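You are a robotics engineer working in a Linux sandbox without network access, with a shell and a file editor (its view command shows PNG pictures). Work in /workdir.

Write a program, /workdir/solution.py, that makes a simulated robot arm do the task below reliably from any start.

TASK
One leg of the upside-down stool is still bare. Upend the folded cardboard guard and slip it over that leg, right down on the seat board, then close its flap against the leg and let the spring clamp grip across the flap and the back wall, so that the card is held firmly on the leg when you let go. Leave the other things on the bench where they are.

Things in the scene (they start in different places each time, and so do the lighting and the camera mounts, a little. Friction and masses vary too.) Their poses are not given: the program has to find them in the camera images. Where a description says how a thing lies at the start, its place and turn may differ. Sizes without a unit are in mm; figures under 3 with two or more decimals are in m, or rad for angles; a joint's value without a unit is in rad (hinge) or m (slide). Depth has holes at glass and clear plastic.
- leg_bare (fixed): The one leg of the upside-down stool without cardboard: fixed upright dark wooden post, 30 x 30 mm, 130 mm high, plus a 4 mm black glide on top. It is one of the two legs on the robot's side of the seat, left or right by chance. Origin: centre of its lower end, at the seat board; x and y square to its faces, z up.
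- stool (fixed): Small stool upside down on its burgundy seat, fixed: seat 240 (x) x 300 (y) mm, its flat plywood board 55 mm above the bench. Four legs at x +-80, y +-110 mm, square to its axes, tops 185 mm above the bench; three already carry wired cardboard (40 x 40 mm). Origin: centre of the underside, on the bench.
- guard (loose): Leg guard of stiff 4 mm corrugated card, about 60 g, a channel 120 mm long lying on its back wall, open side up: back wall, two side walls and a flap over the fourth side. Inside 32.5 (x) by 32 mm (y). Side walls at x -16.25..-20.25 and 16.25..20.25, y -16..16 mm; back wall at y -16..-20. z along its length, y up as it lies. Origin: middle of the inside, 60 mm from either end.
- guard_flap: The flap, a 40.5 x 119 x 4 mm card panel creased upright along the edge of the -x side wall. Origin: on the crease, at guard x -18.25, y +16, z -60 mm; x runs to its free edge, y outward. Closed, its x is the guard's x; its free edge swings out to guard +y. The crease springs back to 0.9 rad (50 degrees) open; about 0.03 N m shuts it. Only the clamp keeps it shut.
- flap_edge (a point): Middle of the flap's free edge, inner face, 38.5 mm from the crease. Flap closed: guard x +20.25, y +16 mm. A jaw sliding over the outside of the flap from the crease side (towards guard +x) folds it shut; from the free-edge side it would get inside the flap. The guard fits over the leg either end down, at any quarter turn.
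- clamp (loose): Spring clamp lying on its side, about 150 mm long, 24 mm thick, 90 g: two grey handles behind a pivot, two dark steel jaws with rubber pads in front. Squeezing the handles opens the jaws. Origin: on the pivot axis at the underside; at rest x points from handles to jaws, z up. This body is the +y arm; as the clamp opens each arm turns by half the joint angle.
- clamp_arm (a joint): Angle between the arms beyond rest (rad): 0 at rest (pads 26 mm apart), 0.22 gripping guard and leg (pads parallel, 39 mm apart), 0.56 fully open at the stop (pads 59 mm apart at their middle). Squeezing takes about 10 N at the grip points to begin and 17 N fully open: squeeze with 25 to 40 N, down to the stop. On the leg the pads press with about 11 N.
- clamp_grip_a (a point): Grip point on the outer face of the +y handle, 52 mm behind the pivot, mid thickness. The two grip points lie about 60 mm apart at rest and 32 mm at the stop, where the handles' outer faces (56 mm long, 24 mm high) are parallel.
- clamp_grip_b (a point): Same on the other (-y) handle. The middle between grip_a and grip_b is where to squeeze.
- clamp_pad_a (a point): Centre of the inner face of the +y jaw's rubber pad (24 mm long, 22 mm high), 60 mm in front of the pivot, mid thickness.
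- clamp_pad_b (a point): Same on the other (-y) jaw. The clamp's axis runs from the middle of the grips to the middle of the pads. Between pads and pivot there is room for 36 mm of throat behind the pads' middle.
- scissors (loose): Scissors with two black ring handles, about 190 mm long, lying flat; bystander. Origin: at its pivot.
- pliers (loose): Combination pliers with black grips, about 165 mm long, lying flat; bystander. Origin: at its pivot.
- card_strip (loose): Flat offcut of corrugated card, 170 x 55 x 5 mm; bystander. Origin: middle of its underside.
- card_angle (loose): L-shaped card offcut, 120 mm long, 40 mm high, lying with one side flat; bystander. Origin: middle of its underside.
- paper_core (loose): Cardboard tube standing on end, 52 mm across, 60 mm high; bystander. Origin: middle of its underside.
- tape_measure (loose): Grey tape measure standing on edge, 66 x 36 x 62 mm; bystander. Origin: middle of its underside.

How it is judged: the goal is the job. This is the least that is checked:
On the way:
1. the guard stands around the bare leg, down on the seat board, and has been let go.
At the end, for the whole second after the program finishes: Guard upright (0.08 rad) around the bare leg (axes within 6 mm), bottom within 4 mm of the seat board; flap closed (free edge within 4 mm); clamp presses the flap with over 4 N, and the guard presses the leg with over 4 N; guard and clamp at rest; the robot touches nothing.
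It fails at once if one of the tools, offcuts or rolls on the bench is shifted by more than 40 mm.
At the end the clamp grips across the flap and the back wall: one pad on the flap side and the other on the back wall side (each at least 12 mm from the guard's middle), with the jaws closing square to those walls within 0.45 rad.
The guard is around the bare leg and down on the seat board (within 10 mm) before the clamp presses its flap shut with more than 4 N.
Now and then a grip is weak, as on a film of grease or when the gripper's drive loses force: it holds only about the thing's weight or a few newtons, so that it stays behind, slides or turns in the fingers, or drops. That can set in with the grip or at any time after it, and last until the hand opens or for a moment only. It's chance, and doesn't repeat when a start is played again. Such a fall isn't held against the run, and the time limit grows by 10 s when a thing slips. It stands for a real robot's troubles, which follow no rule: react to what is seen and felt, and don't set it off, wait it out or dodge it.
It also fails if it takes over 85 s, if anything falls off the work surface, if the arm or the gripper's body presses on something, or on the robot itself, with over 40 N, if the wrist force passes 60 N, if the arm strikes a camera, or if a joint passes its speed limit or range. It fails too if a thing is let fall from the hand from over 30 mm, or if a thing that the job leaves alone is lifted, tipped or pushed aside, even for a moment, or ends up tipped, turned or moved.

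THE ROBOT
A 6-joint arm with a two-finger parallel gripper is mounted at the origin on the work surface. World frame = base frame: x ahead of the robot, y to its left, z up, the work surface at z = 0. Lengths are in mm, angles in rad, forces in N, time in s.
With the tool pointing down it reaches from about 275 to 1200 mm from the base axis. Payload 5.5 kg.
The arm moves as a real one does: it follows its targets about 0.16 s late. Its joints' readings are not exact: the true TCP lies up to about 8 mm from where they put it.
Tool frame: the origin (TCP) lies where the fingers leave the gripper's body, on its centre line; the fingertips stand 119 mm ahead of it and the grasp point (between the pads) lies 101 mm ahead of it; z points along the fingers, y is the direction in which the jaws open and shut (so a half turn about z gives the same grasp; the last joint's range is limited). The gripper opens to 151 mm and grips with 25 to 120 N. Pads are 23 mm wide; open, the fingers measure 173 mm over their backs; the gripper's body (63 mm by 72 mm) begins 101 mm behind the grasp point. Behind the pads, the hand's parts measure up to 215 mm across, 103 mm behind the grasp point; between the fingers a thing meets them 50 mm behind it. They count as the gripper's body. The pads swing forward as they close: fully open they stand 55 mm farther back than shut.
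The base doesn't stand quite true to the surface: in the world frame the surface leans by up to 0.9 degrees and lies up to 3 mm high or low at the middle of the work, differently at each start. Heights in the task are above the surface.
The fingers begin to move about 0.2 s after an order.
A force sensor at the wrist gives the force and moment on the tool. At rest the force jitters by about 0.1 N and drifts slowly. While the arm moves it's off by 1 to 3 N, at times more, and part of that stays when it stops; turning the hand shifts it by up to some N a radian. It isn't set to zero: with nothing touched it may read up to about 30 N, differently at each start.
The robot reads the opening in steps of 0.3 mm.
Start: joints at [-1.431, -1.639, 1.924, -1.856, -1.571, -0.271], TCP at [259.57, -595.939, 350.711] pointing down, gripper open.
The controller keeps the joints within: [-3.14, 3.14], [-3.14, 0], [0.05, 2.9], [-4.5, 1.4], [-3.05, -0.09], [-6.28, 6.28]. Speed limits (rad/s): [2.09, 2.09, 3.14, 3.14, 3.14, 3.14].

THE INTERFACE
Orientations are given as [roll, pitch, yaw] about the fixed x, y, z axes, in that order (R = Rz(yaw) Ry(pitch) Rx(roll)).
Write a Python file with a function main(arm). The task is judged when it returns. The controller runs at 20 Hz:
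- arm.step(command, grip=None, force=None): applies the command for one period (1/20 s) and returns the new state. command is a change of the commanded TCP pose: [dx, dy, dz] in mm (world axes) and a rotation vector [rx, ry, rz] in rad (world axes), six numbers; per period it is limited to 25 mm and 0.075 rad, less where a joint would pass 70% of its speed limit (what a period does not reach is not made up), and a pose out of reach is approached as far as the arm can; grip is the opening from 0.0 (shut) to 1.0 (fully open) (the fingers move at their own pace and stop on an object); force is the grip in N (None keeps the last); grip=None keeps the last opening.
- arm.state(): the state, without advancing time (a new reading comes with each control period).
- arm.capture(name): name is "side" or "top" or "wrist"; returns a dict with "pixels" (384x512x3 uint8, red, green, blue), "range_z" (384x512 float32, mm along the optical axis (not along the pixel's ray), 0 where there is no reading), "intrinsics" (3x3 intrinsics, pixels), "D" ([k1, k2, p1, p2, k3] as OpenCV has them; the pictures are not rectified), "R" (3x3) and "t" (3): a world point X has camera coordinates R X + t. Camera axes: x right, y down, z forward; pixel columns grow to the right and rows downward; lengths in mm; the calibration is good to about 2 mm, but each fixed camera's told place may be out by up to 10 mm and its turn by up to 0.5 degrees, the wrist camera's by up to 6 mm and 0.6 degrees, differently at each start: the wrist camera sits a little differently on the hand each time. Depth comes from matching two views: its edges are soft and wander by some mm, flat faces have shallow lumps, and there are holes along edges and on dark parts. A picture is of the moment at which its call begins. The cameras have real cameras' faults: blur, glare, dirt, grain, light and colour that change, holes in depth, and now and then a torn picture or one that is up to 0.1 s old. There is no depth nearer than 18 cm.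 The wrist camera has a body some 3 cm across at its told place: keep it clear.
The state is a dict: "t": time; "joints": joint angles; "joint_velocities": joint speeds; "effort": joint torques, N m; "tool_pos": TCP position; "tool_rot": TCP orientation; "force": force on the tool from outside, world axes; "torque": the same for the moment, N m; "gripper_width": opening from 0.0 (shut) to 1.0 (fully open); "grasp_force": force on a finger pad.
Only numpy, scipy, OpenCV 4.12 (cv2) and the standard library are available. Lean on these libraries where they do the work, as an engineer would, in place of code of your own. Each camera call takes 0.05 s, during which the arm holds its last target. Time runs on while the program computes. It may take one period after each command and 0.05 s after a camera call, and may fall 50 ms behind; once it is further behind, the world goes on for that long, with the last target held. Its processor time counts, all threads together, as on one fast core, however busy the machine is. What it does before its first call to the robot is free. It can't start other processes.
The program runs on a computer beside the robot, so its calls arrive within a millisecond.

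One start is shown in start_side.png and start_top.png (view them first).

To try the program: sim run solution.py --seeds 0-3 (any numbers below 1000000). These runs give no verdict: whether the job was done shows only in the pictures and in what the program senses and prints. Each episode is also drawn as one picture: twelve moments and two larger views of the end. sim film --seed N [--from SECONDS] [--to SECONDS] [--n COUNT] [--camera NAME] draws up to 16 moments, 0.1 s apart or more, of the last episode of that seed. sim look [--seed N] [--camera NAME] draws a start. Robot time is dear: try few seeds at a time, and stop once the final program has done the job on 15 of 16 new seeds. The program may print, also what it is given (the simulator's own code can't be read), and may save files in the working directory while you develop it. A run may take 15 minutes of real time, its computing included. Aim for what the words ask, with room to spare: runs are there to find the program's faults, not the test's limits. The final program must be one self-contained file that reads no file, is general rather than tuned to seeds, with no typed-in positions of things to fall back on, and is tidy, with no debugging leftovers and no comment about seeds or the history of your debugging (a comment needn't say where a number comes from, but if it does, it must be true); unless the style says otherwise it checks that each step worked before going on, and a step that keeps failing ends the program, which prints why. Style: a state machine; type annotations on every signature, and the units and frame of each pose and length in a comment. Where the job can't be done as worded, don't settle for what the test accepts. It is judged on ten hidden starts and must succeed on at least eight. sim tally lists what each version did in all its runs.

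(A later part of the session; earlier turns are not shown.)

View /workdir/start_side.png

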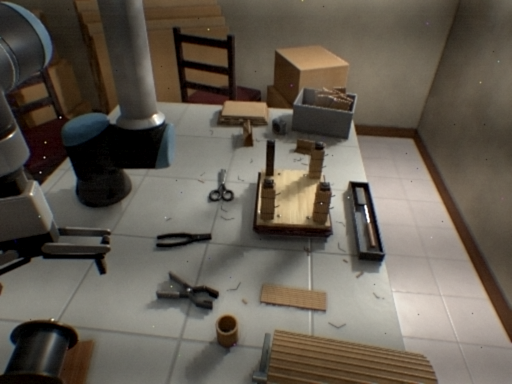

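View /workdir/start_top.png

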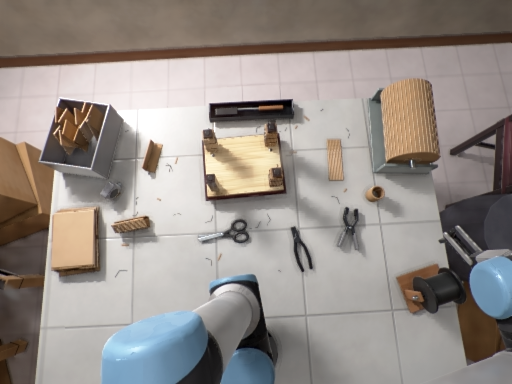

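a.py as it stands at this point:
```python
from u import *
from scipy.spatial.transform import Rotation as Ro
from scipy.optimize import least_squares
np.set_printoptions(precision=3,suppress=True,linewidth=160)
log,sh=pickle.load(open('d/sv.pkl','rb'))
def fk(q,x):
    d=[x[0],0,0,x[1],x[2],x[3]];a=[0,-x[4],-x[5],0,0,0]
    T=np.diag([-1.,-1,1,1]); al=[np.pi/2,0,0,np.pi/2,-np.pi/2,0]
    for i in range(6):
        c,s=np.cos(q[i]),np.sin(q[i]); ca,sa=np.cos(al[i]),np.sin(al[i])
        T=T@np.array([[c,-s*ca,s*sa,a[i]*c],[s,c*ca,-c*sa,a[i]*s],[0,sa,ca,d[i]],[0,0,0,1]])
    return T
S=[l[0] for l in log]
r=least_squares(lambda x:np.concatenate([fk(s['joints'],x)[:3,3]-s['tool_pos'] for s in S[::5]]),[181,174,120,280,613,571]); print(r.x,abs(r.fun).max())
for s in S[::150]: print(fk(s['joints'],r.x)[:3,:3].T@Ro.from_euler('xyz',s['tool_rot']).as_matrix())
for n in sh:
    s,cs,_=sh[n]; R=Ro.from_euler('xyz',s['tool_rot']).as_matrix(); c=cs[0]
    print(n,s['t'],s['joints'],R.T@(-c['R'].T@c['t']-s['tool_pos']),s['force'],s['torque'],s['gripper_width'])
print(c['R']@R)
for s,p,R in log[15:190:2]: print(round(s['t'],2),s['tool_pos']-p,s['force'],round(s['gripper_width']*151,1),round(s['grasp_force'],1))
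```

```bash
cd /workdir; cat > solution.py <<'E'
"""Slip the cardboard guard over the stool's bare leg and fix it with the spring clamp.

The top camera gives rough poses, the wrist camera exact ones: models made of boxes are
fitted to the depth pictures. The guard is gripped at a slant, so that a quarter turn of the
hand stands it up, and is lowered over the leg under force control. The clamp is squeezed
open and slid on from the crease side, so that its jaw folds the flap.

Units: mm, rad, N, s. A pose is a 4 x 4 matrix in the world (= robot base) frame, unless its
comment names another frame. The tool, guard, clamp and leg frames are those of the task.
"""
from __future__ import annotations

import itertools
from collections import Counter
from dataclasses import dataclass, replace
from enum import Enum, auto
from typing import Any, Callable, Iterator, Sequence

import cv2
import numpy as np
from scipy import ndimage
from scipy.optimize import least_squares
from scipy.spatial import cKDTree
from scipy.spatial.transform import Rotation

Array = np.ndarray
X, Y, Z = np.eye(3)

# Arm: Denavit-Hartenberg lengths (mm) and twists (rad), joint ranges (rad), speeds (rad/s).
DH_D = (181.0, 0.0, 0.0, 174.0, 120.0, 281.062)
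DH_A = (0.0, -613.0, -571.0, 0.0, 0.0, 0.0)
DH_TWIST = (np.pi / 2, 0.0, 0.0, np.pi / 2, -np.pi / 2, 0.0)
JOINT_MIN = np.array([-3.14, -3.14, 0.05, -4.5, -3.05, -6.28])
JOINT_MAX = np.array([3.14, 0.0, 2.9, 1.4, -0.09, 6.28])
JOINT_SPEED = np.array([2.09, 2.09, 3.14, 3.14, 3.14, 3.14])
PERIOD = 0.05  # s
FAST = 420.0  # mm/s

# Hand (mm, tool frame).
FULL_OPENING = 151.0
GRASP_Z = 101.0  # middle of the pads, fingers shut
TIP_Z = 119.0  # fingertips, fingers shut
PAD_HALF_WIDTH = 11.5
FINGER_LINK = 80.0  # radius of the arc on which the pads swing

# Stool (mm).
BOARD_HEIGHT = 55.0  # above the bench
LEG_LENGTH = 130.0  # above the board
LEG_X, LEG_Y = 80.0, 110.0  # stool frame

# Guard (mm, guard frame), its flap (rad) and the grip on it.
GUARD_HALF_LENGTH = 60.0
GUARD_WIDTH = 40.5
FLAP_OPEN = 0.85
GUARD_OPENING = 66.0  # mm between the fingers on the way in and out
GUARD_FORCE = 30.0  # N

# Clamp: joint angles (rad) and the grip on it.
CLAMP_ON_LEG = 0.22
CLAMP_STOP = 0.56
CLAMP_SQUEEZED = 32.0  # mm across the handles at the stop
CLAMP_OPENING = 80.0  # mm between the fingers on the way in and out
CLAMP_FORCE = 38.0  # N

MAX_FAILURES = 4  # of any one state


class StepFailed(Exception):
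    """A state did not reach its goal."""


class GripLost(StepFailed):
    """The finger opening no longer matches the thing that should be in the hand."""


# ------------------------------------------------------------------------------- geometry

def shift(offset: Sequence[float]) -> Array:
    """Translation by offset (mm)."""
    pose = np.eye(4)
    pose[:3, 3] = offset
    return pose


def turn(rotvec: Sequence[float]) -> Array:
    """Rotation by a rotation vector (rad)."""
    pose = np.eye(4)
    pose[:3, :3] = cv2.Rodrigues(np.array(rotvec, float))[0]
    return pose


def unit(vector: Array) -> Array:
    return vector / np.linalg.norm(vector)


def frame(origin: Sequence[float], z_axis: Array, x_hint: Array) -> Array:
    """Pose at origin (mm) with the given z axis and its x axis as near x_hint as can be."""
    z_axis = unit(z_axis)
    y_axis = unit(np.cross(z_axis, x_hint))
    pose = shift(origin)
    pose[:3, :3] = np.column_stack([np.cross(y_axis, z_axis), y_axis, z_axis])
    return pose


def inv(pose: Array) -> Array:
    return np.linalg.inv(pose)


def apply(pose: Array, points: Array) -> Array:
    """Points (mm) of the pose's own frame, expressed in its parent frame."""
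    return points @ pose[:3, :3].T + pose[:3, 3]


def rotvec_between(start: Array, end: Array) -> Array:
    """Rotation vector (rad, parent axes) that turns one pose into the other."""
    return Rotation.from_matrix(end[:3, :3] @ start[:3, :3].T).as_rotvec()


def segment_distance(points: Array, start: Array, end: Array) -> Array:
    """Distance (mm) from each point to a line segment."""
    along = end - start
    share = np.clip((points - start) @ along / (along @ along), 0.0, 1.0)
    return np.linalg.norm(points - start - share[:, None] * along, axis=1)


def thinned(points: Array, count: int) -> Array:
    """At most count of the points, picked evenly."""
    if len(points) <= count:
        return points
    return points[np.random.default_rng(0).choice(len(points), count, replace=False)]


def voxelised(points: Array, size: float) -> Array:
    """One of the points from each occupied cube of the given size (mm)."""
    cells = np.floor(points / size).astype(np.int64) @ np.array([1 << 40, 1 << 20, 1])
    return points[np.unique(cells, return_index=True)[1]]


Box = tuple[Array, Array]  # pose of its middle, half sizes (mm)


def box(low: Sequence[float], high: Sequence[float], pose: Array = np.eye(4)) -> Box:
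    """Box between two opposite corners (mm) given in the frame of pose."""
    return pose @ shift(np.add(low, high) / 2), np.abs(np.subtract(high, low)) / 2


class Shape:
    """A union of boxes. All arguments are in the shape's own frame (mm)."""

    def __init__(self, boxes: Sequence[Box]) -> None:
        self.poses = np.array([pose for pose, _ in boxes])
        self.halves = np.array([half for _, half in boxes])[:, None, :]

    def _local(self, points: Array) -> Array:
        return (points - self.poses[:, None, :3, 3]) @ self.poses[:, :3, :3]

    def distance(self, points: Array) -> Array:
        """Distance from each point to the shape, zero inside."""
        excess = np.maximum(np.abs(self._local(points)) - self.halves, 0.0)
        return np.sqrt((excess ** 2).sum(2).min(0))

    def face_distance(self, points: Array, eye: Array) -> Array:
        """Signed distance from each point to the nearest face that looks towards eye.

        The faces are trimmed a little, as depth pictures lose the rim of every face.
        """
        local, local_eye = self._local(points), self._local(eye[None])
        excess = np.maximum(np.abs(local) - self.halves + 1.2, 0.0) ** 2
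        height = local * np.sign(local_eye) - self.halves
        squared = height ** 2 + excess.sum(2, keepdims=True) - excess
        squared += 1e8 * (np.abs(local_eye) < self.halves)
        squared, height = (a.transpose(1, 0, 2).reshape(len(points), -1) for a in (squared, height))
        nearest = np.arange(len(points)), squared.argmin(1)
        return np.copysign(np.sqrt(np.abs(squared[nearest])), height[nearest])

    def samples(self, spacing: float) -> Array:
        """Points on a grid that fills the boxes, staying a little inside their faces."""
        grids = []
        for pose, half in zip(self.poses, np.maximum(self.halves[:, 0] - 2.0, 0.0)):
            axes = [np.linspace(-h, h, int(np.ceil(2 * h / spacing)) + 1) for h in half]
            grids.append(apply(pose, np.stack(np.meshgrid(*axes), -1).reshape(-1, 3)))
        return np.vstack(grids)


# --------------------------------------------------------------------------------- models

def guard_shape(flap: float) -> Shape:
    """The guard (guard frame) with its flap open by the given angle (rad)."""
    crease = shift((-18.25, 16, 0)) @ turn(flap * Z)
    return Shape([box((-20.25, -20, -60), (20.25, -16, 60)),
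                  box((-20.25, -16, -60), (-16.25, 16, 60)),
                  box((16.25, -16, -60), (20.25, 16, 60)),
                  box((0, 0, -59.5), (40.5, 4, 59.5), crease)])


def clamp_arm_boxes(side: int) -> list[Box]:
    """One arm of the clamp at rest (clamp frame); side is the sign of its y."""
    bars = (((3, 10), (32, 23.5), 6), ((32, 24), (74, 19.5), 6),  # jaw: two ends, thickness
            ((50, 16.5), (73.5, 13.9), 5),  # pad
            ((2, 10), (-20, 16), 5), ((-20, 18.5), (-74, 34), 7))  # handle
    boxes = []
    for (x0, y0), (x1, y1), thickness in bars:
        along = np.array([x1 - x0, side * (y1 - y0), 0.0])
        boxes.append(box((0, -thickness / 2, 0), (np.linalg.norm(along), thickness / 2, 24),
                         frame((x0, side * y0, 0), Z, along)))
    return boxes


CLAMP_ARMS = {side: clamp_arm_boxes(side) for side in (1, -1)}


def clamp_shape(angle: float) -> Shape:
    """The clamp opened by angle (rad). Its frame's x axis stays midway between the arms."""
    boxes = [box((-8, -8, 0), (8, 8, 24))]
    for side, arm in CLAMP_ARMS.items():
        swing = turn(side * angle / 2 * Z)
        boxes += [(swing @ pose, half) for pose, half in arm]
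    return Shape(boxes)


def leg_shape(_: float = 0.0) -> Shape:
    """The bare leg with its glide (leg frame)."""
    return Shape([box((-15, -15, 0), (15, 15, LEG_LENGTH)),
                  box((-8, -8, LEG_LENGTH), (8, 8, LEG_LENGTH + 4))])


def stool_shape(side: int) -> Shape:
    """The stool in the frame of its bare leg; side is +1 if that is the left one, else -1."""
    stool = shift((LEG_X, -side * LEG_Y, 0))
    boxes = [box((-120, -150, -BOARD_HEIGHT), (120, 150, 0), stool),
             box((-15, -15, 0), (15, 15, LEG_LENGTH))]
    for x, y in ((LEG_X, LEG_Y), (LEG_X, -LEG_Y), (-LEG_X, -side * LEG_Y)):
        boxes += [box((x - 20, y - 20, 0), (x + 20, y + 20, 120), stool),
                  box((x - 15, y - 15, 120), (x + 15, y + 15, LEG_LENGTH), stool)]
    return Shape(boxes)


def pad_setback(opening: float) -> float:
    """How far (mm) the pads stand behind their shut place at an opening (mm)."""
    return FINGER_LINK - float(np.sqrt(FINGER_LINK ** 2 - (opening / 2) ** 2))


def finger_boxes(opening: float) -> list[Box]:
    """The two fingers and their links (tool frame) at an opening (mm)."""
    tip, inner = TIP_Z - pad_setback(opening), opening / 2
    boxes = []
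    for side in (1, -1):
        boxes += [box((-PAD_HALF_WIDTH, side * inner, tip - 42),
                      (PAD_HALF_WIDTH, side * (inner + 11), tip)),
                  box((-20, side * (inner + 2), -20), (20, side * (inner + 32), tip - 38))]
    return boxes


def hand_shape(opening: float) -> Shape:
    """Fingers, gripper body, camera and last arm link (tool frame), the big parts padded."""
    return Shape(finger_boxes(opening) + [box((-40, -55, -130), (40, 55, 10)),
                                          box((0, -30, -135), (120, 35, -75)),
                                          box((-65, -65, -350), (65, 65, -130))])


# ----------------------------------------------------------------------------- kinematics

BASE = turn(np.pi * Z)  # first Denavit-Hartenberg frame
TOOL = turn(-np.pi / 2 * Z)  # tool frame in the last Denavit-Hartenberg frame


def link(index: int, angle: float) -> Array:
    """Pose of a link's frame in the frame of the link before it."""
    return turn(angle * Z) @ shift((DH_A[index], 0, DH_D[index])) @ turn(DH_TWIST[index] * X)


def link_frames(joints: Array) -> list[Array]:
    """Poses of the six link frames."""
    links = (link(index, angle) for index, angle in enumerate(joints))
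    return list(itertools.accumulate(links, np.matmul, initial=BASE))[1:]


def tool_pose(joints: Array) -> Array:
    return link_frames(joints)[-1] @ TOOL


def solve_joints(tool: Array, near: Array) -> Array | None:
    """Elbow-up joint angles for a tool pose, the last one close to near's; None if none."""
    flange = inv(BASE) @ tool @ inv(TOOL)
    wrist = flange[:3, 3] - DH_D[5] * flange[:3, 2]
    radius = np.hypot(wrist[0], wrist[1])
    if radius < DH_D[3] + 40:
        return None
    q1 = np.arctan2(-wrist[1], -wrist[0]) - np.arcsin(DH_D[3] / radius)
    rest = inv(link(0, q1)) @ flange
    q5 = -np.arccos(np.clip(rest[2, 2], -1, 1))
    q6 = np.arctan2(rest[2, 1], -rest[2, 0])
    planar = rest @ inv(link(4, q5) @ link(5, q6))
    upper, fore = -DH_A[1], -DH_A[2]
    cosine = (planar[0, 3] ** 2 + planar[1, 3] ** 2 - upper ** 2 - fore ** 2) / (2 * upper * fore)
    if abs(cosine) > 1:
        return None
    q3 = np.arccos(cosine)
    q2 = (np.arctan2(-planar[1, 3], -planar[0, 3])
          - np.arctan2(fore * np.sin(q3), upper + fore * cosine))
    q4 = np.arctan2(planar[1, 0], planar[0, 0]) - q2 - q3
    middle = (JOINT_MIN + JOINT_MAX) / 2
    middle[5] = np.clip(near[5], -2.8, 2.8)
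    joints = middle + (np.array([q1, q2, q3, q4, q5, q6]) - middle + np.pi) % (2 * np.pi) - np.pi
    inside = np.all(joints > JOINT_MIN + 0.1) and np.all(joints < JOINT_MAX - 0.1)
    return joints if inside else None


def arm_distance(joints: Array, points: Array) -> Array:
    """Distance (mm) from each point to the skin of the base, the upper arm and the forearm."""
    frames = link_frames(joints)
    shoulder, elbow, wrist = (pose[:3, 3] for pose in frames[:3])
    across = frames[0][:3, 2]
    return np.min([segment_distance(points, np.zeros(3), shoulder) - 100,
                   segment_distance(points, shoulder, shoulder + 190 * across) - 90,
                   segment_distance(points, shoulder + 176 * across, elbow + 176 * across) - 65,
                   segment_distance(points, elbow + 39 * across, wrist + 39 * across) - 50], 0)


def clearance(joints: Array, opening: float, obstacles: Array) -> float:
    """Smallest gap (mm) from the hand and wrist to the obstacle points and to the arm."""
    frames = link_frames(joints)
    tool = frames[5] @ TOOL
    near = obstacles[segment_distance(obstacles, *apply(tool, np.outer((-350, 120), Z))) < 160]
    hand = apply(tool, np.array([(0, 0, 100), (0, 0, 0), (0, 0, -140), (90, 0, -105)], float))
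    return min(hand_shape(opening).distance(apply(inv(tool), near)).min(initial=100.0),
               segment_distance(obstacles, frames[2][:3, 3], frames[3][:3, 3]).min() - 85,
               arm_distance(joints, obstacles).min(),
               arm_distance(joints, hand).min() - 60)


# ----------------------------------------------------------------------------- perception

@dataclass
class View:
    """A depth picture merged from several frames."""
    depth: Array  # mm along the optical axis, NaN where unknown
    grid: Array  # world point (mm) of each pixel, NaN where unknown
    camera: Array  # pose of the camera
    intrinsics: Array
    distortion: Array

    def points(self) -> Array:
        """All known points (mm, world)."""
        return self.grid[np.isfinite(self.depth)]

    def seen_through(self, points: Array) -> float:
        """Share of the points (mm, world) beyond which the camera sees something farther."""
        local = apply(inv(self.camera), points)
        pixels = cv2.projectPoints(local, np.zeros(3), np.zeros(3), self.intrinsics,
                                   self.distortion)[0][:, 0]
        measured = ndimage.map_coordinates(self.depth, pixels.T[::-1], order=0, cval=np.nan)
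        known = np.isfinite(measured)
        return float(np.mean(measured[known] > local[known, 2] + 8)) if known.any() else 1.0


@dataclass
class Fit:
    """Where a model lies."""
    pose: Array
    joint: float = 0.0  # rad: the flap's or the clamp's opening
    support: int = 0  # number of measured points on the model
    quality: float = 0.0  # 0..1: how well the model and the picture around it agree


Model = Callable[[float], Shape]


def fit_model(model: Model, start: Fit, view: View, points: Array, spread: Sequence[float],
              gates: Sequence[float] = (25, 9, 4), budget: int = 500) -> Fit:
    """Fit a model to points (mm, world) of a view by robust least squares.

    spread: expected error of the start along (3 x mm) and about (3 x rad) the model's axes,
    and of its joint (rad); zero holds a value fixed. gates: how far (mm) from the model
    points are still used in each round. budget: points used per round.
    """
    spread = np.array(spread, float)
    free = spread > 0
    start_shape = model(start.joint)
    local = apply(inv(start.pose), points)
    local = local[np.linalg.norm(local, axis=1) < 400]
    stride = max(1, len(local) // (12 * budget))
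    local = thinned(local, len(local) // stride)
    eye = apply(inv(start.pose), view.camera[:3, 3])

    def unpack(values: Array) -> tuple[Array, float]:
        change = np.zeros(7)
        change[free] = values * spread[free]
        return shift(change[:3]) @ turn(change[3:6]), start.joint + change[6]

    def distances(values: Array, subset: Array) -> Array:
        moved, joint = unpack(values)
        back = inv(moved)
        shape = model(joint) if free[6] else start_shape
        return shape.face_distance(apply(back, subset), apply(back, eye))

    def residuals(values: Array, subset: Array, scale: float) -> Array:
        error = distances(values, subset) / scale
        robust = np.copysign(np.sqrt(np.log1p(error ** 2)), error)
        return np.concatenate([robust * np.sqrt(300 / len(subset)), values - 0.0])

    values = np.zeros(free.sum())
    local = local[start_shape.distance(local) < max(gates[0], 12) + 15]
    for gate in gates:
        subset = local[np.abs(distances(values, local)) < gate] if len(local) else local
        if len(subset) < 25:
            return Fit(start.pose, start.joint)
        values = least_squares(residuals, values, args=(thinned(subset, budget), gate / 3),
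                               max_nfev=8, ftol=2e-3).x
    moved, joint = unpack(values)
    pose, error = start.pose @ moved, np.abs(distances(values, local))
    inliers = int(np.sum(error < 0.7 * gates[-1]))
    solid = 1.0 - view.seen_through(apply(pose, thinned(model(joint).samples(6.0), 600)))
    return Fit(pose, joint, inliers * stride, inliers / max(np.sum(error < 12), 1) * solid)


def best_fit(model: Model, starts: Sequence[Fit], view: View, points: Array,
             spread: Sequence[float], last_gate: float = 4.0) -> Fit:
    """Fit roughly from several starts and refine the one that explains the points best."""
    few = thinned(points, 1000)
    rough = [fit_model(model, start, view, few, spread, (25, 8), 90) for start in starts]
    best = max(rough, key=lambda fit: fit.support * fit.quality ** 2)
    return fit_model(model, best, view, points, spread, (9, last_gate))


def fit_bench(points: Array, guess: Array) -> Array:
    """Pose of the bench top (z axis its normal), from points (mm, world) near a guess of it."""
    local = apply(inv(guess), thinned(points, 6000))
    local = local[np.abs(local[:, 2]) < 30]
    if len(local) < 200:
        return guess
    terms = np.column_stack([local[:, :2], np.ones(len(local))])
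    plane = np.array([0.0, 0.0, np.median(local[:, 2])])
    for band in (12, 7, 4, 3):
        flat = np.abs(terms @ plane - local[:, 2]) < band
        plane = np.linalg.lstsq(terms[flat], local[flat, 2], rcond=None)[0]
    return guess @ frame(plane[2] * Z, np.array([-plane[0], -plane[1], 1.0]), X)


def blobs(view: View, mask: Array, least: int) -> list[Array]:
    """Points (mm, world) of each connected patch of at least so many masked pixels."""
    labels = ndimage.label(ndimage.binary_closing(mask) | mask, np.ones((3, 3)))[0] * mask
    return [view.grid[labels == label]
            for label in np.flatnonzero(np.bincount(labels.ravel()) >= least) if label]


def footprint(points: Array) -> tuple[Array, Array, float, float]:
    """Middle, long direction, length and width (mm, world) of the points seen from above."""
    middle, (length, width), degrees = cv2.minAreaRect(points[:, :2].astype(np.float32))
    if width > length:
        length, width, degrees = width, length, degrees + 90
    return np.append(middle, 0.0), turn(np.radians(degrees) * Z)[:3, 0], length, width


def guard_starts(points: Array, any_way_up: bool) -> list[Fit]:
    """Guesses at the guard's pose from its points (mm, world)."""
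    middle, along, length, _ = footprint(points)
    top = np.percentile(points[:, 2], 97)
    if not any_way_up:
        return [Fit(frame(middle + (top - 45) * Z, axis, np.cross(Z, axis)), FLAP_OPEN)
                for axis in (along, -along)]
    if length < 95:
        axis, middle, across = Z, middle + (top - GUARD_HALF_LENGTH) * Z, along
    else:
        axis = np.linalg.svd(points - points.mean(0), full_matrices=False)[2][0]
        middle, across = middle + (np.median(points[:, 2]) - 15) * Z, Z
    return [Fit(frame(middle, end * axis, across) @ turn(roll * Z) @ shift((0, -10, 0)), FLAP_OPEN)
            for end in (1, -1) for roll in np.arange(8) * np.pi / 4]


def clamp_starts(points: Array, any_way_up: bool) -> list[Fit]:
    """Guesses at the clamp's pose from its points (mm, world)."""
    middle = points.mean(0)
    along, _, normal = np.linalg.svd(points - middle, full_matrices=False)[2]
    normals = [Z]
    if any_way_up:
        normals += [np.copysign(1, normal[2]) * normal, unit(np.cross(Z, along))]
    return [Fit(frame(middle - 22 * max(up[2], 0.5) * up, up, end * along))
            for up in normals for end in (1, -1)]


@dataclass
class Part:
    """One of the two things that the robot handles."""
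    name: str
    model: Model
    starts: Callable[[Array, bool], list[Fit]]
    spread: tuple[float, ...]  # as fit_model takes it
    fit: Fit | None = None  # where it was last seen
    spot: Array | None = None  # pose in which it lay at the start
    held: Fit | None = None  # where it sits in the hand (tool frame)


# ---------------------------------------------------------------------------------- robot

class Robot:
    """Motion, gripper and cameras."""

    def __init__(self, arm: Any) -> None:
        self.arm = arm
        self.state = arm.state()
        self.home = np.array(self.state["joints"])
        self.target = self.pose()  # commanded tool pose
        self.holding: tuple[float, float] | None = None  # range (mm) of a good grip's opening
        self.camera_error = np.zeros(3)  # mm, tool frame: told minus true wrist camera place
        self.rays: dict[str, Array] = {}

    def joints(self) -> Array:
        return np.array(self.state["joints"])

    def pose(self) -> Array:
        """Measured tool pose."""
        return tool_pose(self.joints())

    def opening(self) -> float:
        """Distance (mm) between the pads."""
        return float(self.state["gripper_width"]) * FULL_OPENING

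    def step(self, target: Array, opening: float | None = None, force: float | None = None) -> None:
        """Command a tool pose, and perhaps an opening (mm) and grip (N), for one period."""
        change = np.append(target[:3, 3] - self.target[:3, 3], rotvec_between(self.target, target))
        grip = None if opening is None else opening / FULL_OPENING
        self.state = self.arm.step(change, grip=grip, force=force)
        self.target = target
        if self.holding and not self.holding[0] < self.opening() < self.holding[1]:
            self.holding = None
            raise GripLost(f"the grip gave way (opening {self.opening():.0f} mm)")

    def wait(self, seconds: float) -> None:
        for _ in range(round(seconds / PERIOD)):
            self.step(self.target)

    def settle(self) -> None:
        """Wait until the arm stands still, and make up for any motion that was cut short."""
        goal = self.target
        for _ in range(2):
            for count in range(20):
                self.step(self.target)
                if count > 1 and np.abs(self.state["joint_velocities"]).max() < 0.006:
                    break
            if np.linalg.norm(self.pose()[:3, 3] - goal[:3, 3]) < 2.0:
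                return
            self.target = self.pose()
            self.follow([goal], 100.0)

    def rest_force(self) -> Array:
        """Force reading (N, world axes) of the resting arm, averaged over a few periods."""
        readings = []
        for _ in range(3):
            self.step(self.target)
            readings.append(self.state["force"])
        return np.mean(readings, 0)

    def trajectory(self, waypoints: Sequence[Array], speed: float) -> Iterator[Array]:
        """Tool poses, one per period, through the waypoints at a speed (mm/s), smoothed."""
        poses, times, joints = [self.target, *waypoints], [0.0], self.joints()
        for start, end in itertools.pairwise(poses):
            before, joints = joints, solve_joints(end, joints)
            if joints is None:
                raise StepFailed("a pose on the way is out of reach")
            seconds = max(np.linalg.norm(end[:3, 3] - start[:3, 3]) / speed,
                          np.linalg.norm(rotvec_between(start, end)) / 1.35,
                          np.max(np.abs(joints - before) / JOINT_SPEED) / 0.6)
            times.append(times[-1] + seconds + 1e-6)
        quats = Rotation.from_matrix([pose[:3, :3] for pose in poses]).as_quat()
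        quats[1:] *= np.cumprod(np.sign(np.sum(quats[1:] * quats[:-1], 1)))[:, None]
        table = np.hstack([[pose[:3, 3] for pose in poses], quats])
        ramp = 3 if speed > 160 else 1  # periods of smoothing to either side
        clock = np.arange(1 - ramp, np.ceil(times[-1] / PERIOD) + ramp + 1) * PERIOD
        rows = np.column_stack([np.interp(clock, times, column) for column in table.T])
        for row in ndimage.uniform_filter1d(rows, 2 * ramp + 1, axis=0, mode="nearest"):
            yield shift(row[:3]) @ turn(Rotation.from_quat(row[3:]).as_rotvec())

    def follow(self, waypoints: Sequence[Array], speed: float = FAST) -> None:
        for pose in self.trajectory(waypoints, speed):
            self.step(pose)

    def probe(self, goal: Array, speed: float, zero: Array, limit: float) -> bool:
        """Move straight to goal; stop and return True if the force leaves zero by limit (N)."""
        for pose in itertools.chain(self.trajectory([goal], speed), [goal] * 3):
            self.step(pose)
            if np.linalg.norm(self.state["force"] - zero) > limit:
                self.step(self.pose())
                return True
        return False

    def travel(self, goal: Array, height: float, near: Array | None = None) -> None:
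        """Go to a tool pose in an arc round the base, with the pads at least height (mm) up."""
        first = self.joints()
        last = solve_joints(goal, first if near is None else near)
        if last is None:
            raise StepFailed("the goal is out of reach")
        ends = [apply(pose, GRASP_Z * Z) for pose in (self.target, goal)]
        polar = np.array([(np.hypot(x, y), np.arctan2(y, x), max(z, height)) for x, y, z in ends])
        waypoints = []
        for share in np.linspace(0, 1, 13):
            radius, bearing, level = polar[0] + share * (polar[1] - polar[0])
            pose = tool_pose(first + share * (last - first))
            pose[:3, 3] = radius * np.cos(bearing), radius * np.sin(bearing), level
            waypoints.append(pose @ shift(-GRASP_Z * Z))
        self.follow([*waypoints, goal])
        self.settle()

    def set_fingers(self, opening: float, force: float, keep_pads: bool = False) -> None:
        """Move the fingers to an opening (mm) or until they stop on something.

        With keep_pads the fingers go slowly and the arm makes up for the pads' swing.
        """
        self.holding = None
        start, first = self.target, self.opening()
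        if keep_pads:
            for width in np.linspace(first, opening, int(abs(opening - first) / 4) + 2)[1:]:
                reached = max(width, self.opening() - 22)
                self.step(start @ shift((pad_setback(reached) - pad_setback(first)) * Z), width, force)
        widths = []
        while len(widths) < 6 or (np.ptp(widths[-3:]) > 0.4 and len(widths) < 40):
            self.step(self.target, opening, force)
            widths.append(self.opening())

    def view(self, name: str, frames: int = 3) -> View:
        """Merge the depth of several pictures; a pixel counts if two of them agree."""
        shots = [self.arm.capture(name) for _ in range(frames)]
        shot = shots[-1]
        intrinsics, distortion = np.array(shot["intrinsics"]), np.array(shot["D"])
        stack = np.array([each["range_z"] for each in shots])
        if name not in self.rays:
            pixels = np.dstack(np.indices(stack.shape[1:], float)[::-1])
            flat = cv2.undistortPoints(pixels.reshape(-1, 1, 2), intrinsics, distortion)
            self.rays[name] = np.dstack([flat.reshape(pixels.shape), np.ones(stack.shape[1:])])
        count = np.sum(stack > 0, 0)
        median = np.take_along_axis(np.sort(stack, 0), frames - 1 - count[None] // 2, 0)
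        agree = (stack > 0) & (np.abs(stack - median) < 0.012 * median)
        count = agree.sum(0)
        depth = np.where(count >= 2, (stack * agree).sum(0) / np.maximum(count, 1), np.nan)
        camera = shift(shot["t"])
        camera[:3, :3] = shot["R"]
        camera = inv(camera)
        if name == "wrist":
            camera = shift(-self.pose()[:3, :3] @ self.camera_error) @ camera
        grid = apply(camera, self.rays[name] * depth[..., None])
        return View(depth, grid, camera, intrinsics, distortion)

    def calibrate_camera(self) -> None:
        """Find the wrist camera's offset from where it sees the two empty fingers."""
        self.camera_error = np.zeros(3)
        points = apply(inv(self.pose()), self.view("wrist").points())
        tip, inner = TIP_Z - pad_setback(self.opening()), self.opening() / 2
        points = points[(np.abs(points[:, 2] - tip + 8) < 18) & (np.abs(points[:, 0]) < 25)
                        & (np.abs(np.abs(points[:, 1]) - inner - 5) < 16)]
        errors = []
        for side in (1, -1):
            finger = points[points[:, 1] * side > 0]
            if len(finger) < 60:
                raise StepFailed("the wrist camera does not see the fingers")
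            flank = np.median(finger[finger[:, 0] > np.percentile(finger[:, 0], 90) - 2.5, 0])
            finger = finger[np.abs(finger[:, 0] - flank) < 1.2]
            errors.append((flank - PAD_HALF_WIDTH, np.percentile(finger[:, 1], (8, 92)).mean(),
                           np.percentile(finger[:, 2], 96) + 3.0 - tip))
        self.camera_error = np.mean(errors, 0)


# ------------------------------------------------------------------------------- the task

class State(Enum):
    SURVEY = auto()
    PICK_GUARD = auto()
    ROLL_GUARD = auto()
    ALIGN_GUARD = auto()
    LOWER_GUARD = auto()
    CHECK_GUARD = auto()
    PICK_CLAMP = auto()
    ALIGN_CLAMP = auto()
    SET_CLAMP = auto()
    CHECK_CLAMP = auto()
    RECOVER = auto()
    DONE = auto()


class Task:
    """The state machine: each state's method does its step, checks it and names the next."""

    def __init__(self, arm: Any) -> None:
        self.robot = Robot(arm)
        self.guard = Part("guard", guard_shape, guard_starts, (20, 20, 20, 0.3, 0.3, 0.3, 0.1))
        self.clamp = Part("clamp", clamp_shape, clamp_starts, (20, 20, 20, 0.2, 0.2, 0.3, 0.1))
        self.part = self.guard  # the one being worked on
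        self.bench = np.eye(4)  # pose of the bench top
        self.leg = np.eye(4)  # pose of the bare leg, x axis as the stool's
        self.stool = stool_shape(1)  # leg frame
        self.scenery = np.empty((0, 3))  # mm, world: points on what is not handled
        self.top_error = np.zeros(3)  # mm, world: top camera's minus wrist camera's places
        self.seat = np.eye(4)  # the guard's goal (leg frame)

    def run(self) -> None:
        state, failures = State.SURVEY, Counter()
        while state is not State.DONE:
            print(f"{self.robot.state['t']:5.1f} s  {state.name}")
            try:
                state = getattr(self, state.name.lower())()
            except StepFailed as failure:
                print(f"{self.robot.state['t']:5.1f} s  {state.name} failed: {failure}")
                failures[state] += 1
                if failures[state] >= MAX_FAILURES:
                    print(f"Giving up: {state.name} keeps failing ({failure}).")
                    return
                state = State.SURVEY if state is State.SURVEY else State.RECOVER
        print("Done: the guard is clamped on the leg.")

    # ---- looking

    def survey(self) -> State:
        """Find the stool, the guard and the clamp from above, and calibrate the wrist camera."""
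        robot = self.robot
        robot.step(robot.target, GUARD_OPENING, GUARD_FORCE)
        view, height = self.top_view()
        self.find_stool(view, height)
        low = (height > 14) & ~ndimage.binary_dilation(height > 34, iterations=2)
        scenery = view.grid[height > 7]
        for part, mask, lengths, widths in ((self.guard, height > 25, (100, 150), (25, 70)),
                                            (self.clamp, low, (110, 180), (45, 100))):
            fits = []
            for blob in blobs(view, mask, 60):
                _, _, length, width = footprint(blob)
                if lengths[0] < length < lengths[1] and widths[0] < width < widths[1]:
                    fits.append(best_fit(part.model, part.starts(blob, False), view, blob,
                                         (20, 20, 20, 0.02, 0.02, 0.3, 0) if part is self.clamp
                                         else (20, 20, 20, 0.02, 0.3, 0.05, 0), 6.0))
            part.fit = max(fits, key=lambda fit: fit.quality, default=None)
            if part.fit is None or part.fit.quality < 0.45:
                raise StepFailed(f"the top camera does not show the {part.name}")
            part.spot = part.fit.pose
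            scenery = scenery[self.distance_to(part, scenery) > 12]
        self.scenery = voxelised(scenery, 8.0)
        robot.set_fingers(GUARD_OPENING, GUARD_FORCE)
        robot.calibrate_camera()
        return State.PICK_GUARD

    def top_view(self) -> tuple[View, Array]:
        """The top camera's view and its pixels' heights (mm) over the bench, without the arm."""
        view = self.robot.view("top", 5)
        view.grid -= self.top_error
        view.camera = shift(-self.top_error) @ view.camera
        self.bench = fit_bench(view.points(), self.bench)
        height = np.nan_to_num(apply(inv(self.bench), view.grid)[..., 2], nan=-1.0)
        height[height > 330] = -1.0
        raised = height > 5
        points = view.grid[raised]
        robot = ((arm_distance(self.robot.joints(), points) < 30)
                 | (np.linalg.norm(points - self.robot.pose()[:3, 3], axis=1) < 150))
        height[raised] = np.where(robot, -1.0, height[raised])
        return view, height

    def find_stool(self, view: View, height: Array) -> None:
        """Take the board-sized patch at board height; the thinner near leg is the bare one."""
        for blob in blobs(view, np.abs(height - BOARD_HEIGHT) < 7, 1500):
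            middle, along, length, width = footprint(blob)
            if abs(length - 295) > 40 or abs(width - 235) > 40:
                continue
            away = np.cross(along, Z)
            stool = frame(middle + np.median(blob[:, 2]) * Z, self.bench[:3, 2],
                          away * np.sign(away @ middle))
            tops = view.grid[height > BOARD_HEIGHT + 70]
            legs = {side: stool @ shift((-LEG_X, side * LEG_Y, 0)) for side in (1, -1)}
            side = min(legs, key=lambda side: np.sum(
                leg_shape().distance(apply(inv(legs[side]), tops)) < 25))
            self.stool = stool_shape(side)
            fit = fit_model(lambda _: self.stool, Fit(legs[side]), view, view.grid[height > 48],
                            (15, 15, 5, 0, 0, 0.05, 0), (15, 6), 1500)
            if fit.quality > 0.5:
                self.leg = fit.pose
                return
        raise StepFailed("the top camera does not show the stool")

    def distance_to(self, part: Part, points: Array) -> Array:
        """Distance (mm) from each point (world) to where a part was last seen."""
        return part.model(part.fit.joint).distance(apply(inv(part.fit.pose), points))

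    def wrist_view(self, around: Array, radius: float) -> tuple[View, Array]:
        """A wrist view and its points (mm, world) near a place, without bench and fingers."""
        view = self.robot.view("wrist")
        points = view.points()
        bench = fit_bench(points, self.bench)
        points = points[(np.linalg.norm(points - around, axis=1) < radius)
                        & (apply(inv(bench), points)[:, 2] > 7)]
        fingers = Shape(finger_boxes(self.robot.opening()))
        return view, points[fingers.distance(apply(inv(self.robot.pose()), points)) > 2.5]

    def refit_stool(self, view: View, points: Array) -> Fit:
        """Update the leg's pose from a wrist view, if that shows enough of the stool."""
        board = points[apply(inv(self.leg), points)[:, 2] > -15]
        fit = fit_model(lambda _: self.stool, Fit(self.leg), view, board,
                        (15, 15, 15, 0.02, 0.02, 0.02, 0), (25, 9, 3), 1200)
        if fit.quality > 0.5 and fit.support > 2000:
            self.leg = fit.pose
        return fit

    def off_stool(self, points: Array, margin: float) -> Array:
        return points[self.stool.distance(apply(inv(self.leg), points)) > margin]

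    def locate(self, part: Part) -> Array:
        """Refit a part from where the hand stands; return the other points (mm, world) seen."""
        rough = part.fit
        view, points = self.wrist_view(rough.pose[:3, 3], 260.0)
        loose = points
        if self.stool.distance(apply(inv(self.leg), rough.pose[None, :3, 3]))[0] < 70:
            self.refit_stool(view, points)
            loose = self.off_stool(points, 3.0)
        loose = loose[np.linalg.norm(loose - rough.pose[:3, 3], axis=1) < 115]
        fit = fit_model(part.model, rough, view, loose, part.spread)
        if fit.quality < 0.8 and len(loose) > 300:
            near = loose[self.distance_to(part, loose) < 30]
            starts = [rough] + (part.starts(near, True) if len(near) > 100 else [])
            fit = best_fit(part.model, starts, view, loose, part.spread)
        if fit.quality < 0.6 or fit.support < 400:
            raise StepFailed(f"the wrist camera does not show the {part.name}")
        part.fit = fit
        return voxelised(points[self.distance_to(part, points) > 10], 6.0)

    def see_in_hand(self, part: Part, view: View, points: Array, axis: Array,
                    spread: Sequence[float]) -> None:
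        """Update how a part sits in the hand; it may have slid, or turned about the tool's y."""
        tool = self.robot.pose()
        points = points[np.abs(apply(inv(tool), points)[:, 1]) < 50]
        fit = fit_model(part.model, replace(part.held, pose=tool @ part.held.pose), view, points,
                        spread, (15, 6, 3), 900)
        if fit.quality < 0.75 or fit.support < 600:
            pads = shift(GRASP_Z * Z)
            starts = [replace(part.held, pose=tool @ pads @ turn(angle * Y) @ inv(pads) @ part.held.pose)
                      for angle in np.arange(-1.75, 1.8, 0.35)]
            fit = best_fit(part.model, starts, view, points, spread, 3.0)
        if fit.quality < 0.55 or fit.support < 300:
            raise StepFailed(f"the {part.name} is not seen in the hand")
        part.held = replace(fit, pose=inv(tool) @ fit.pose)

    # ---- planning

    def obstacles(self, seen: Array | None = None) -> Array:
        """Points (mm, world) to keep clear of; seen ones replace the scenery near the part."""
        scenery = self.scenery
        if seen is not None:
            middle = self.part.fit.pose[:3, 3]
            scenery = np.vstack([scenery[np.linalg.norm(scenery - middle, axis=1) > 100], seen])
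        return np.vstack([scenery, apply(self.leg, self.stool.samples(22.0))])

    def room(self, tools: Sequence[Array], opening: float, obstacles: Array) -> tuple[float, float]:
        """Least clearance (mm) at a series of tool poses and the time (s) to turn the joints."""
        joints, least, seconds = self.robot.joints(), np.inf, 0.0
        for tool in tools:
            before, joints = joints, solve_joints(tool, joints)
            if joints is None:
                return -np.inf, 0.0
            least = min(least, clearance(joints, opening, obstacles))
            seconds += np.abs(joints - before).max() / 1.35
        return least, seconds

    def guard_grasps(self) -> Iterator[tuple[Array, float]]:
        """Tool poses (guard frame) across the side walls near an end, each with a penalty."""
        up = self.guard.fit.pose[2, :3]  # world z in the guard frame
        for end, side, (slant, penalty) in itertools.product(
                (1, -1), (1, -1), ((0.79, 0.0), (0.55, 1.5), (1.0, 1.5))):
            back = side * np.cos(slant) * Y + end * np.sin(slant) * Z
            if back @ up > 0.5 and end * up[2] > -0.5:
                pads = frame((0, 5 * side, 40 * end), -back, -end * Z)
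                yield pads @ shift((pad_setback(GUARD_WIDTH) - GRASP_Z) * Z), penalty + (side < 0)

    def guard_seats(self, end: float) -> list[Array]:
        """Poses (leg frame) of the guard on the leg, one end up, that leave room for the clamp."""
        seats = [turn(quarter * np.pi / 2 * Z) @ frame(GUARD_HALF_LENGTH * Z, end * Z, X)
                 for quarter in range(4)]
        handles = np.array([(-160.0, 0.0, 0.0)])  # mm, guard frame
        return [seat for seat in seats if self.stool.distance(apply(seat, handles))[0] > 25]

    def best_seat(self, grasp: Array, obstacles: Array) -> tuple[float, Array]:
        """Cost and pose (leg frame) of the best seat for a grasp (tool pose, guard frame)."""
        options = []
        for seat in self.guard_seats(np.sign(grasp[2, 3])):
            tools = [self.leg @ seat @ grasp, self.clamp_goal(seat) @ self.clamp_grasp(CLAMP_STOP)]
            gap, seconds = self.room(tools[:1], GUARD_OPENING, obstacles)
            gap = min(gap, self.room(tools[1:], CLAMP_OPENING, obstacles)[0])
            options.append((seconds + 60 / gap if gap > 4 else np.inf, seat))
        return min(options, key=lambda option: option[0])

    def plan_guard(self, obstacles: Array) -> Array | None:
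        """The best grasp (tool pose, guard frame) from which the guard can go on the leg."""
        guard = self.guard.fit.pose
        if abs(guard[2, 0]) > 0.5 or guard[2, 1] < -0.7:
            return None
        rough, best, least = self.off_leg(self.obstacles()), None, np.inf
        for grasp, cost in sorted(self.guard_grasps(), key=lambda option: option[1]):
            tool = guard @ grasp
            gap, seconds = self.room([tool @ shift(-90 * Z), tool], GUARD_OPENING, obstacles)
            cost += seconds + 40 / max(gap, 1e-3)
            if gap > 2 and cost < least:
                cost += self.best_seat(grasp, rough)[0]
                if cost < least:
                    best, least = grasp, cost
        return best

    def off_leg(self, points: Array) -> Array:
        """The points (mm, world) without those on the bare leg."""
        local = apply(inv(self.leg), points)
        return points[(np.abs(local[:, :2]).max(1) > 45) | (local[:, 2] < 5)]

    def clamp_grasp(self, angle: float) -> Array:
        """Tool pose (clamp frame) at the grip points of the squeezed or less open clamp."""
        behind = 45.6 + 6.4 * angle / CLAMP_STOP
        return frame((-behind, 0, 5 + TIP_Z - pad_setback(CLAMP_SQUEEZED)), -Z, X)

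    def clamp_goal(self, seat: Array) -> Array:
        """Pose of the open clamp round the guard, halfway up, its handles on the crease side."""
        return self.leg @ frame((GUARD_HALF_LENGTH - 12) * Z, Z, seat[:3, 0]) @ shift(-55 * X)

    # ---- the guard

    def pick_guard(self) -> State:
        """Look at the guard from close by, grip it across its side walls and lift it."""
        robot, guard = self.robot, self.guard
        robot.step(robot.target, GUARD_OPENING, GUARD_FORCE)
        grasp = self.plan_guard(self.obstacles())
        for _ in range(3):
            rough = guard.fit.pose
            stand = (self.overlook(rough[:3, 3]) if grasp is None
                     else rough @ grasp @ shift(-90 * Z))
            self.go(stand, 270.0)
            obstacles = self.obstacles(self.locate(guard))
            if guard.spot is rough:
                self.adopt_wrist_frame(rough[:3, 3] - guard.fit.pose[:3, 3])
            grasp = self.plan_guard(obstacles)
            if grasp is None:
                return State.ROLL_GUARD
            tool = guard.fit.pose @ grasp
            if np.linalg.norm(rotvec_between(stand, tool)) < 0.5:
                break
        else:
            raise StepFailed("the guard looks different from each side")
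        self.reach(tool)
        robot.set_fingers(0.0, GUARD_FORCE)
        if abs(robot.opening() - GUARD_WIDTH) > 4:
            raise StepFailed(f"the fingers closed to {robot.opening():.0f} mm, not on the guard")
        robot.holding = (GUARD_WIDTH - 6, GUARD_WIDTH + 8)
        guard.held = Fit(inv(grasp), FLAP_OPEN)
        robot.follow([shift(40 * Z) @ robot.target], 150.0)
        return State.ALIGN_GUARD

    def adopt_wrist_frame(self, error: Array) -> None:
        """Shift what the top camera showed by its error (mm, world) against the wrist camera."""
        self.top_error = error
        self.scenery = self.scenery - error
        self.leg, self.bench = shift(-error) @ self.leg, shift(-error) @ self.bench
        self.clamp.fit.pose = self.clamp.spot = shift(-error) @ self.clamp.spot
        self.guard.spot = self.guard.fit.pose.copy()

    def overlook(self, place: Array) -> Array:
        """Tool pose, pointing down, from which the wrist camera sees a place (mm, world)."""
        outward = unit(place * (1, 1, 0))
        pads = place - 30 * outward + 110 * Z
        over_stool = self.stool.distance(apply(inv(self.leg), pads[None]))[0] < 130
        pads[2] = max(pads[2], 240.0 if over_stool else 0.0)
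        return frame(pads, -Z, outward) @ shift(-GRASP_Z * Z)

    def go(self, goal: Array, height: float) -> None:
        """Move to a tool pose: straight if it is close, else by way of a safe height (mm)."""
        start = self.robot.target
        if (np.linalg.norm(goal[:3, 3] - start[:3, 3]) < 60
                and np.linalg.norm(rotvec_between(start, goal)) < 0.4):
            self.robot.follow([goal], 150.0)
            self.robot.settle()
        else:
            self.robot.travel(goal, height)

    def reach(self, tool: Array) -> None:
        """Bring the open hand to a tool pose along its own axis, feeling for contact."""
        robot = self.robot
        zero = robot.rest_force()
        robot.follow([tool @ shift(-65 * Z)], 150.0)
        if (robot.probe(tool @ shift(-12 * Z), 110.0, zero, 10.0)
                or robot.probe(tool, 40.0, zero, 7.0)):
            robot.follow([robot.target @ shift(-2 * Z)], 40.0)
            if np.linalg.norm(robot.target[:3, 3] - tool[:3, 3]) > 9:
                raise StepFailed("the fingers met something on the way in")

    def roll_guard(self) -> State:
        raise StepFailed("no grasp")

    def align_guard(self) -> State:
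        """Stand the guard up over the leg and line the two up in the same wrist pictures."""
        robot, guard = self.robot, self.guard
        obstacles = self.off_leg(self.obstacles())
        cost, self.seat = self.best_seat(inv(guard.held.pose), obstacles)
        if not np.isfinite(cost):
            raise StepFailed("the guard cannot go on the leg in this grip")
        robot.travel(self.guard_tool(LEG_LENGTH + 42), 310.0)
        for attempt in range(4):
            view, points = self.wrist_view(apply(self.leg, 100 * Z), 330.0)
            self.see_guard_in_hand(view, points)
            guard.fit = replace(guard.held, pose=robot.pose() @ guard.held.pose)
            points = points[self.distance_to(guard, points) > 6]
            if attempt == 0 and self.refit_stool(view, points).quality < 0.5:
                raise StepFailed("the wrist camera does not show the stool")
            self.refit_leg(view, points)
            goal = self.guard_tool(LEG_LENGTH + 8)
            if self.room([self.guard_tool(0.0)], GUARD_OPENING, obstacles)[0] < 2:
                raise StepFailed("the guard has turned too far in the hand")
            error = np.linalg.norm((goal @ guard.held.pose - guard.fit.pose)[:3, 3])
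            if error > 8:
                robot.follow([self.guard_tool(LEG_LENGTH + 25)], 150.0)
            robot.follow([goal], 100.0)
            robot.settle()
            if error < 2.5:
                return State.LOWER_GUARD
        raise StepFailed("the guard does not keep still in the hand")

    def guard_tool(self, height: float) -> Array:
        """Tool pose that holds the guard in line with the leg, height (mm) over the board."""
        play = 1.6 * np.tan(np.clip(self.guard.held.joint, 0, 0.9))  # the open flap leaves room
        return (self.leg @ shift(height * Z) @ self.seat @ shift(-play * Y)
                @ inv(self.guard.held.pose))

    def see_guard_in_hand(self, view: View, points: Array) -> None:
        """Refit the held guard; its lower end is taken to be where its points end."""
        guard = self.guard
        self.see_in_hand(guard, view, points, X, (1, 10, 10, 0.2, 0.02, 0.005, 0.2))
        local = apply(inv(self.robot.pose() @ guard.held.pose), points)
        local = local[guard_shape(guard.held.joint).distance(local) < 1.5]
        down = -self.seat[2, 2]
        end = np.percentile(down * local[:, 2], 99) + 1.5
        guard.held.pose = guard.held.pose @ shift(down * (end - GUARD_HALF_LENGTH) * Z)

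    def refit_leg(self, view: View, points: Array) -> None:
        """Update the leg's place across its length from its own points."""
        points = points[apply(inv(self.leg), points)[:, 2] > 8]
        points = points[leg_shape().distance(apply(inv(self.leg), points)) < 12]
        fit = fit_model(leg_shape, Fit(self.leg), view, points, (8, 8, 0, 0, 0, 0, 0), (8, 3), 2500)
        if fit.quality < 0.6 or fit.support < 250:
            raise StepFailed("the wrist camera does not show the bare leg")
        self.leg = fit.pose

    def lower_guard(self) -> State:
        """Feed the guard over the leg's top, slide it down to the board and let go."""
        robot = self.robot
        start, zero = robot.target, robot.rest_force()
        across = start[:3, 1]
        down = unit(-self.leg[:3, 2] + across * (across @ self.leg[:3, 2]))
        for offset in (0.0, 1.2, -1.2, 2.4, -2.4):
            above = shift(offset * across) @ start
            robot.follow([above], 40.0)
            if not robot.probe(shift(15 * down) @ above, 18.0, zero, 5.0):
                break
            robot.follow([shift(-4 * down) @ robot.target], 40.0)
        else:
            raise StepFailed("the guard keeps catching on the top of the leg")
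        left = self.slide_down(down, LEG_LENGTH - 7, zero)
        if left > 20:
            raise StepFailed(f"the guard jams {left:.0f} mm above the board")
        robot.set_fingers(GUARD_OPENING, GUARD_FORCE)
        self.guard.held = None
        robot.follow([robot.target @ shift(-70 * Z)], 200.0)
        robot.settle()
        return State.CHECK_GUARD

    def slide_down(self, down: Array, depth: float, zero: Array) -> float:
        """Lower until the guard stands, yielding sideways; return the depth (mm) not used."""
        robot, left = self.robot, depth
        while left > -8:
            force = robot.state["force"] - zero
            push = -force @ down
            sideways = force + push * down
            if push > (6.0 if left < 8 else 15.0):
                robot.step(robot.pose())
                break
            size = np.linalg.norm(sideways)
            give = sideways * min(0.03 * max(size - 3.0, 0.0), 0.25) / max(size, 1e-6)
            advance = PERIOD * (15.0 if left < 8 or max(size, push) > 8 else 55.0)
            robot.step(shift(advance * down + give) @ robot.target)
            left -= advance
        return float(left)

    def see_guard_on_leg(self, view: View, points: Array, flap: float) -> Fit:
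        """Fit the guard round the leg; the pose returned is in the leg frame."""
        local = apply(inv(self.leg), points)
        points = points[(local[:, 2] > 6) & (leg_shape().distance(local) > 1.5)]
        fit = fit_model(guard_shape, Fit(self.leg @ self.seat, flap), view, points,
                        (4, 5, 20, 0.03, 0.02, 0.05, 0.3), (15, 6, 3))
        return replace(fit, pose=inv(self.leg) @ fit.pose)

    def is_seated(self, fit: Fit) -> bool:
        """Whether a guard fit (leg frame) is round the leg and down on the board."""
        x, y, z = fit.pose[:3, 3]
        return (fit.quality > 0.55 and fit.support > 400 and np.hypot(x, y) < 9
                and z < GUARD_HALF_LENGTH + 6)

    def check_guard(self) -> State:
        """See that the guard stands round the leg, on the board."""
        view, points = self.wrist_view(apply(self.leg, 60 * Z), 330.0)
        self.refit_stool(view, points)
        fit = self.see_guard_on_leg(view, points, FLAP_OPEN)
        if not self.is_seated(fit):
            raise StepFailed("the guard does not stand round the leg")
        self.guard.fit = replace(fit, pose=self.leg @ fit.pose)
        self.part = self.clamp
        return State.PICK_CLAMP

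    # ---- the clamp

    def pick_clamp(self) -> State:
        """Look at the clamp from close by, squeeze its handles to the stop and lift it."""
        robot, clamp = self.robot, self.clamp
        robot.step(robot.target, CLAMP_OPENING, CLAMP_FORCE)
        self.go(clamp.fit.pose @ shift((15, 0, 85)) @ self.clamp_grasp(0.0), 260.0)
        obstacles = self.obstacles(self.locate(clamp))
        if clamp.fit.pose[2, 2] < 0:
            clamp.fit.pose = clamp.fit.pose @ shift(24 * Z) @ turn(np.pi * X)
        tool = (clamp.fit.pose @ self.clamp_grasp(clamp.fit.joint)
                @ shift((pad_setback(CLAMP_OPENING) - pad_setback(CLAMP_SQUEEZED)) * Z))
        self.reach(tool)
        robot.set_fingers(CLAMP_SQUEEZED - 8, CLAMP_FORCE, keep_pads=True)
        robot.set_fingers(0.0, CLAMP_FORCE)
        clamp.held = Fit(inv(self.clamp_grasp(CLAMP_STOP)), CLAMP_STOP)
        if abs(robot.opening() - CLAMP_SQUEEZED) > 3.5:
            raise StepFailed(f"the fingers closed to {robot.opening():.0f} mm, not to the stop")
        robot.holding = (CLAMP_SQUEEZED - 5, CLAMP_SQUEEZED + 5)
        robot.follow([shift(40 * Z) @ robot.target], 150.0)
        return State.ALIGN_CLAMP

    def align_clamp(self) -> State:
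        """Look at the clamp in the hand and at the guard, then come down behind the crease."""
        robot, clamp = self.robot, self.clamp
        flap_side = self.leg[:3, :3] @ self.seat[:3, 1]
        stand = shift(75 * flap_side) @ self.clamp_goal(self.seat) @ shift((35, 0, 125))
        robot.travel(stand @ inv(clamp.held.pose), 250.0)
        view, points = self.wrist_view(apply(self.leg, 100 * Z), 330.0)
        self.see_in_hand(clamp, view, points[apply(inv(self.leg), points)[:, 2] > LEG_LENGTH + 8],
                         Y, (8, 1, 8, 0.01, 0.2, 0.01, 0.02))
        clamp.fit = replace(clamp.held, pose=robot.pose() @ clamp.held.pose)
        points = points[self.distance_to(clamp, points) > 6]
        self.refit_stool(view, points)
        fit = self.see_guard_on_leg(view, points, FLAP_OPEN)
        if not self.is_seated(fit):
            raise StepFailed("the guard no longer stands round the leg")
        behind = shift(-2 * flap_side) @ self.clamp_goal(self.seat) @ shift(-58 * X)
        robot.follow([behind @ shift(110 * Z) @ inv(clamp.held.pose), behind @ inv(clamp.held.pose)],
                     250.0)
        robot.settle()
        return State.SET_CLAMP

    def set_clamp(self) -> State:
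        """Slide the jaws over flap and back wall, let them close and take the hand away."""
        robot = self.robot
        tool = self.clamp_goal(self.seat) @ inv(self.clamp.held.pose)
        if robot.probe(tool, 45.0, robot.rest_force(), 14.0):
            raise StepFailed("the clamp's jaws catch on the guard")
        robot.set_fingers(CLAMP_OPENING, CLAMP_FORCE, keep_pads=True)
        self.clamp.held = None
        robot.follow([robot.target @ shift(-40 * Z)], 150.0)
        robot.follow([self.clamp_goal(self.seat) @ shift((40, 0, 120)) @ self.clamp_grasp(0.0)], 250.0)
        robot.settle()
        return State.CHECK_CLAMP

    def check_clamp(self) -> State:
        """See that the clamp sits across the closed flap and the back wall."""
        view, points = self.wrist_view(apply(self.leg, 60 * Z), 330.0)
        self.refit_stool(view, points)
        local = apply(inv(self.leg), points)
        outside = self.off_stool(points[np.abs(local[:, :2]).max(1) > 21], 5.0)
        goal = self.clamp_goal(self.seat)
        fit = fit_model(clamp_shape, Fit(goal, CLAMP_ON_LEG), view, outside,
                        (10, 5, 15, 0.1, 0.2, 0.1, 0.1))
        pads = apply(inv(self.leg @ self.seat) @ fit.pose, np.array([60.0, 0.0, 12.0]))
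        print("FINAL", pads, fit.joint, fit.quality, fit.support, rotvec_between(goal, fit.pose))
        if (fit.quality < 0.55 or fit.support < 400 or abs(fit.joint - CLAMP_ON_LEG) > 0.08
                or abs(pads[0]) > 14 or abs(pads[1]) > 6):
            raise StepFailed("the clamp does not sit on the guard")
        return State.DONE

    def recover(self) -> State:
        return State.DONE


def main(arm: Any) -> None:
    Task(arm).run()
E
cat > off.py <<'E'
import sys,time,pickle,glob,numpy as np
np.set_printoptions(precision=2,suppress=True,linewidth=170)
import solution as S
class Fake:
    def __init__(s,o): s.o=o;s.i=0
    def state(s): return s.o['s']
    def step(s,*a,**k): return s.o['s']
    def capture(s,n): s.i+=1; return s.o[n][s.i%len(s.o[n])]
S.Robot.calibrate_camera=lambda s:None
for f in sorted(glob.glob('d/top_*')):
    T=S.Task(Fake(pickle.load(open(f,'rb')))); t=time.process_time()
    try: T.survey()
    except S.StepFailed as e: print(f,e); continue
    t1=time.process_time(); g=T.plan_guard(T.obstacles()); t2=time.process_time()
    c,seat=T.best_seat(g,T.off_leg(T.obstacles()))
    print(f[6:8],'%.2f %.2f'%(t1-t,t2-t1),'leg',T.leg[:3,3].round(),int(np.sign(-T.stool.poses[0][1,3])),'G',T.guard.fit.pose[:3,3].round(),T.guard.fit.pose[:2,0],'%.2f'%T.guard.fit.quality,'C',T.clamp.fit.pose[:3,3].round(),T.clamp.fit.pose[:2,0],'%.2f'%T.clamp.fit.quality,g[:3,2],'flap',seat[:2,1].round(),'x',seat[:2,0].round(),'%.1f'%c,len(T.scenery))
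q=T.robot.home; print(S.solve_joints(S.tool_pose(q),q)-q, S.tool_pose(q))
E
OMP_NUM_THREADS=1 OPENBLAS_NUM_THREADS=1 python3 off.py
```

```text
00 0.63 0.37 leg [ 577. -138.   62.] -1 G [430. 336.  32.] [0.95 0.3 ] 0.83 C [ 516. -408.    2.] [ 0.77 -0.64] 0.84 [ 0.   -0.7  -0.71] flap [ 1. -0.] x [-0. -1.] 3.1 10711
01 0.56 0.24 leg [597. -61.  51.] -1 G [ 505. -324.   17.] [ 0.96 -0.26] 0.80 C [461. 305.  -1.] [0.96 0.26] 0.89 [ 0.   -0.85  0.52] flap [ 0. -1.] x [1. 0.] 2.5 10613
02 0.44 0.20 leg [ 541. -142.   62.] -1 G [536. 345.  35.] [0.83 0.56] 0.77 C [ 509. -337.    1.] [ 0.99 -0.14] 0.93 [ 0.   -0.7  -0.71] flap [ 1. -0.] x [-0. -1.] 2.8 11019
Traceback (most recent call last):
  File "/workdir/off.py", line 15, in <module>
    c,seat=T.best_seat(g,T.off_leg(T.obstacles()))
           ~~~~~~~~~~~^^^^^^^^^^^^^^^^^^^^^^^^^^^^
  File "/workdir/solution.py", line 876, in best_seat
    for seat in self.guard_seats(np.sign(grasp[2, 3])):
                                         ~~~~~^^^^^^
TypeError: 'NoneType' object is not subscriptable
```

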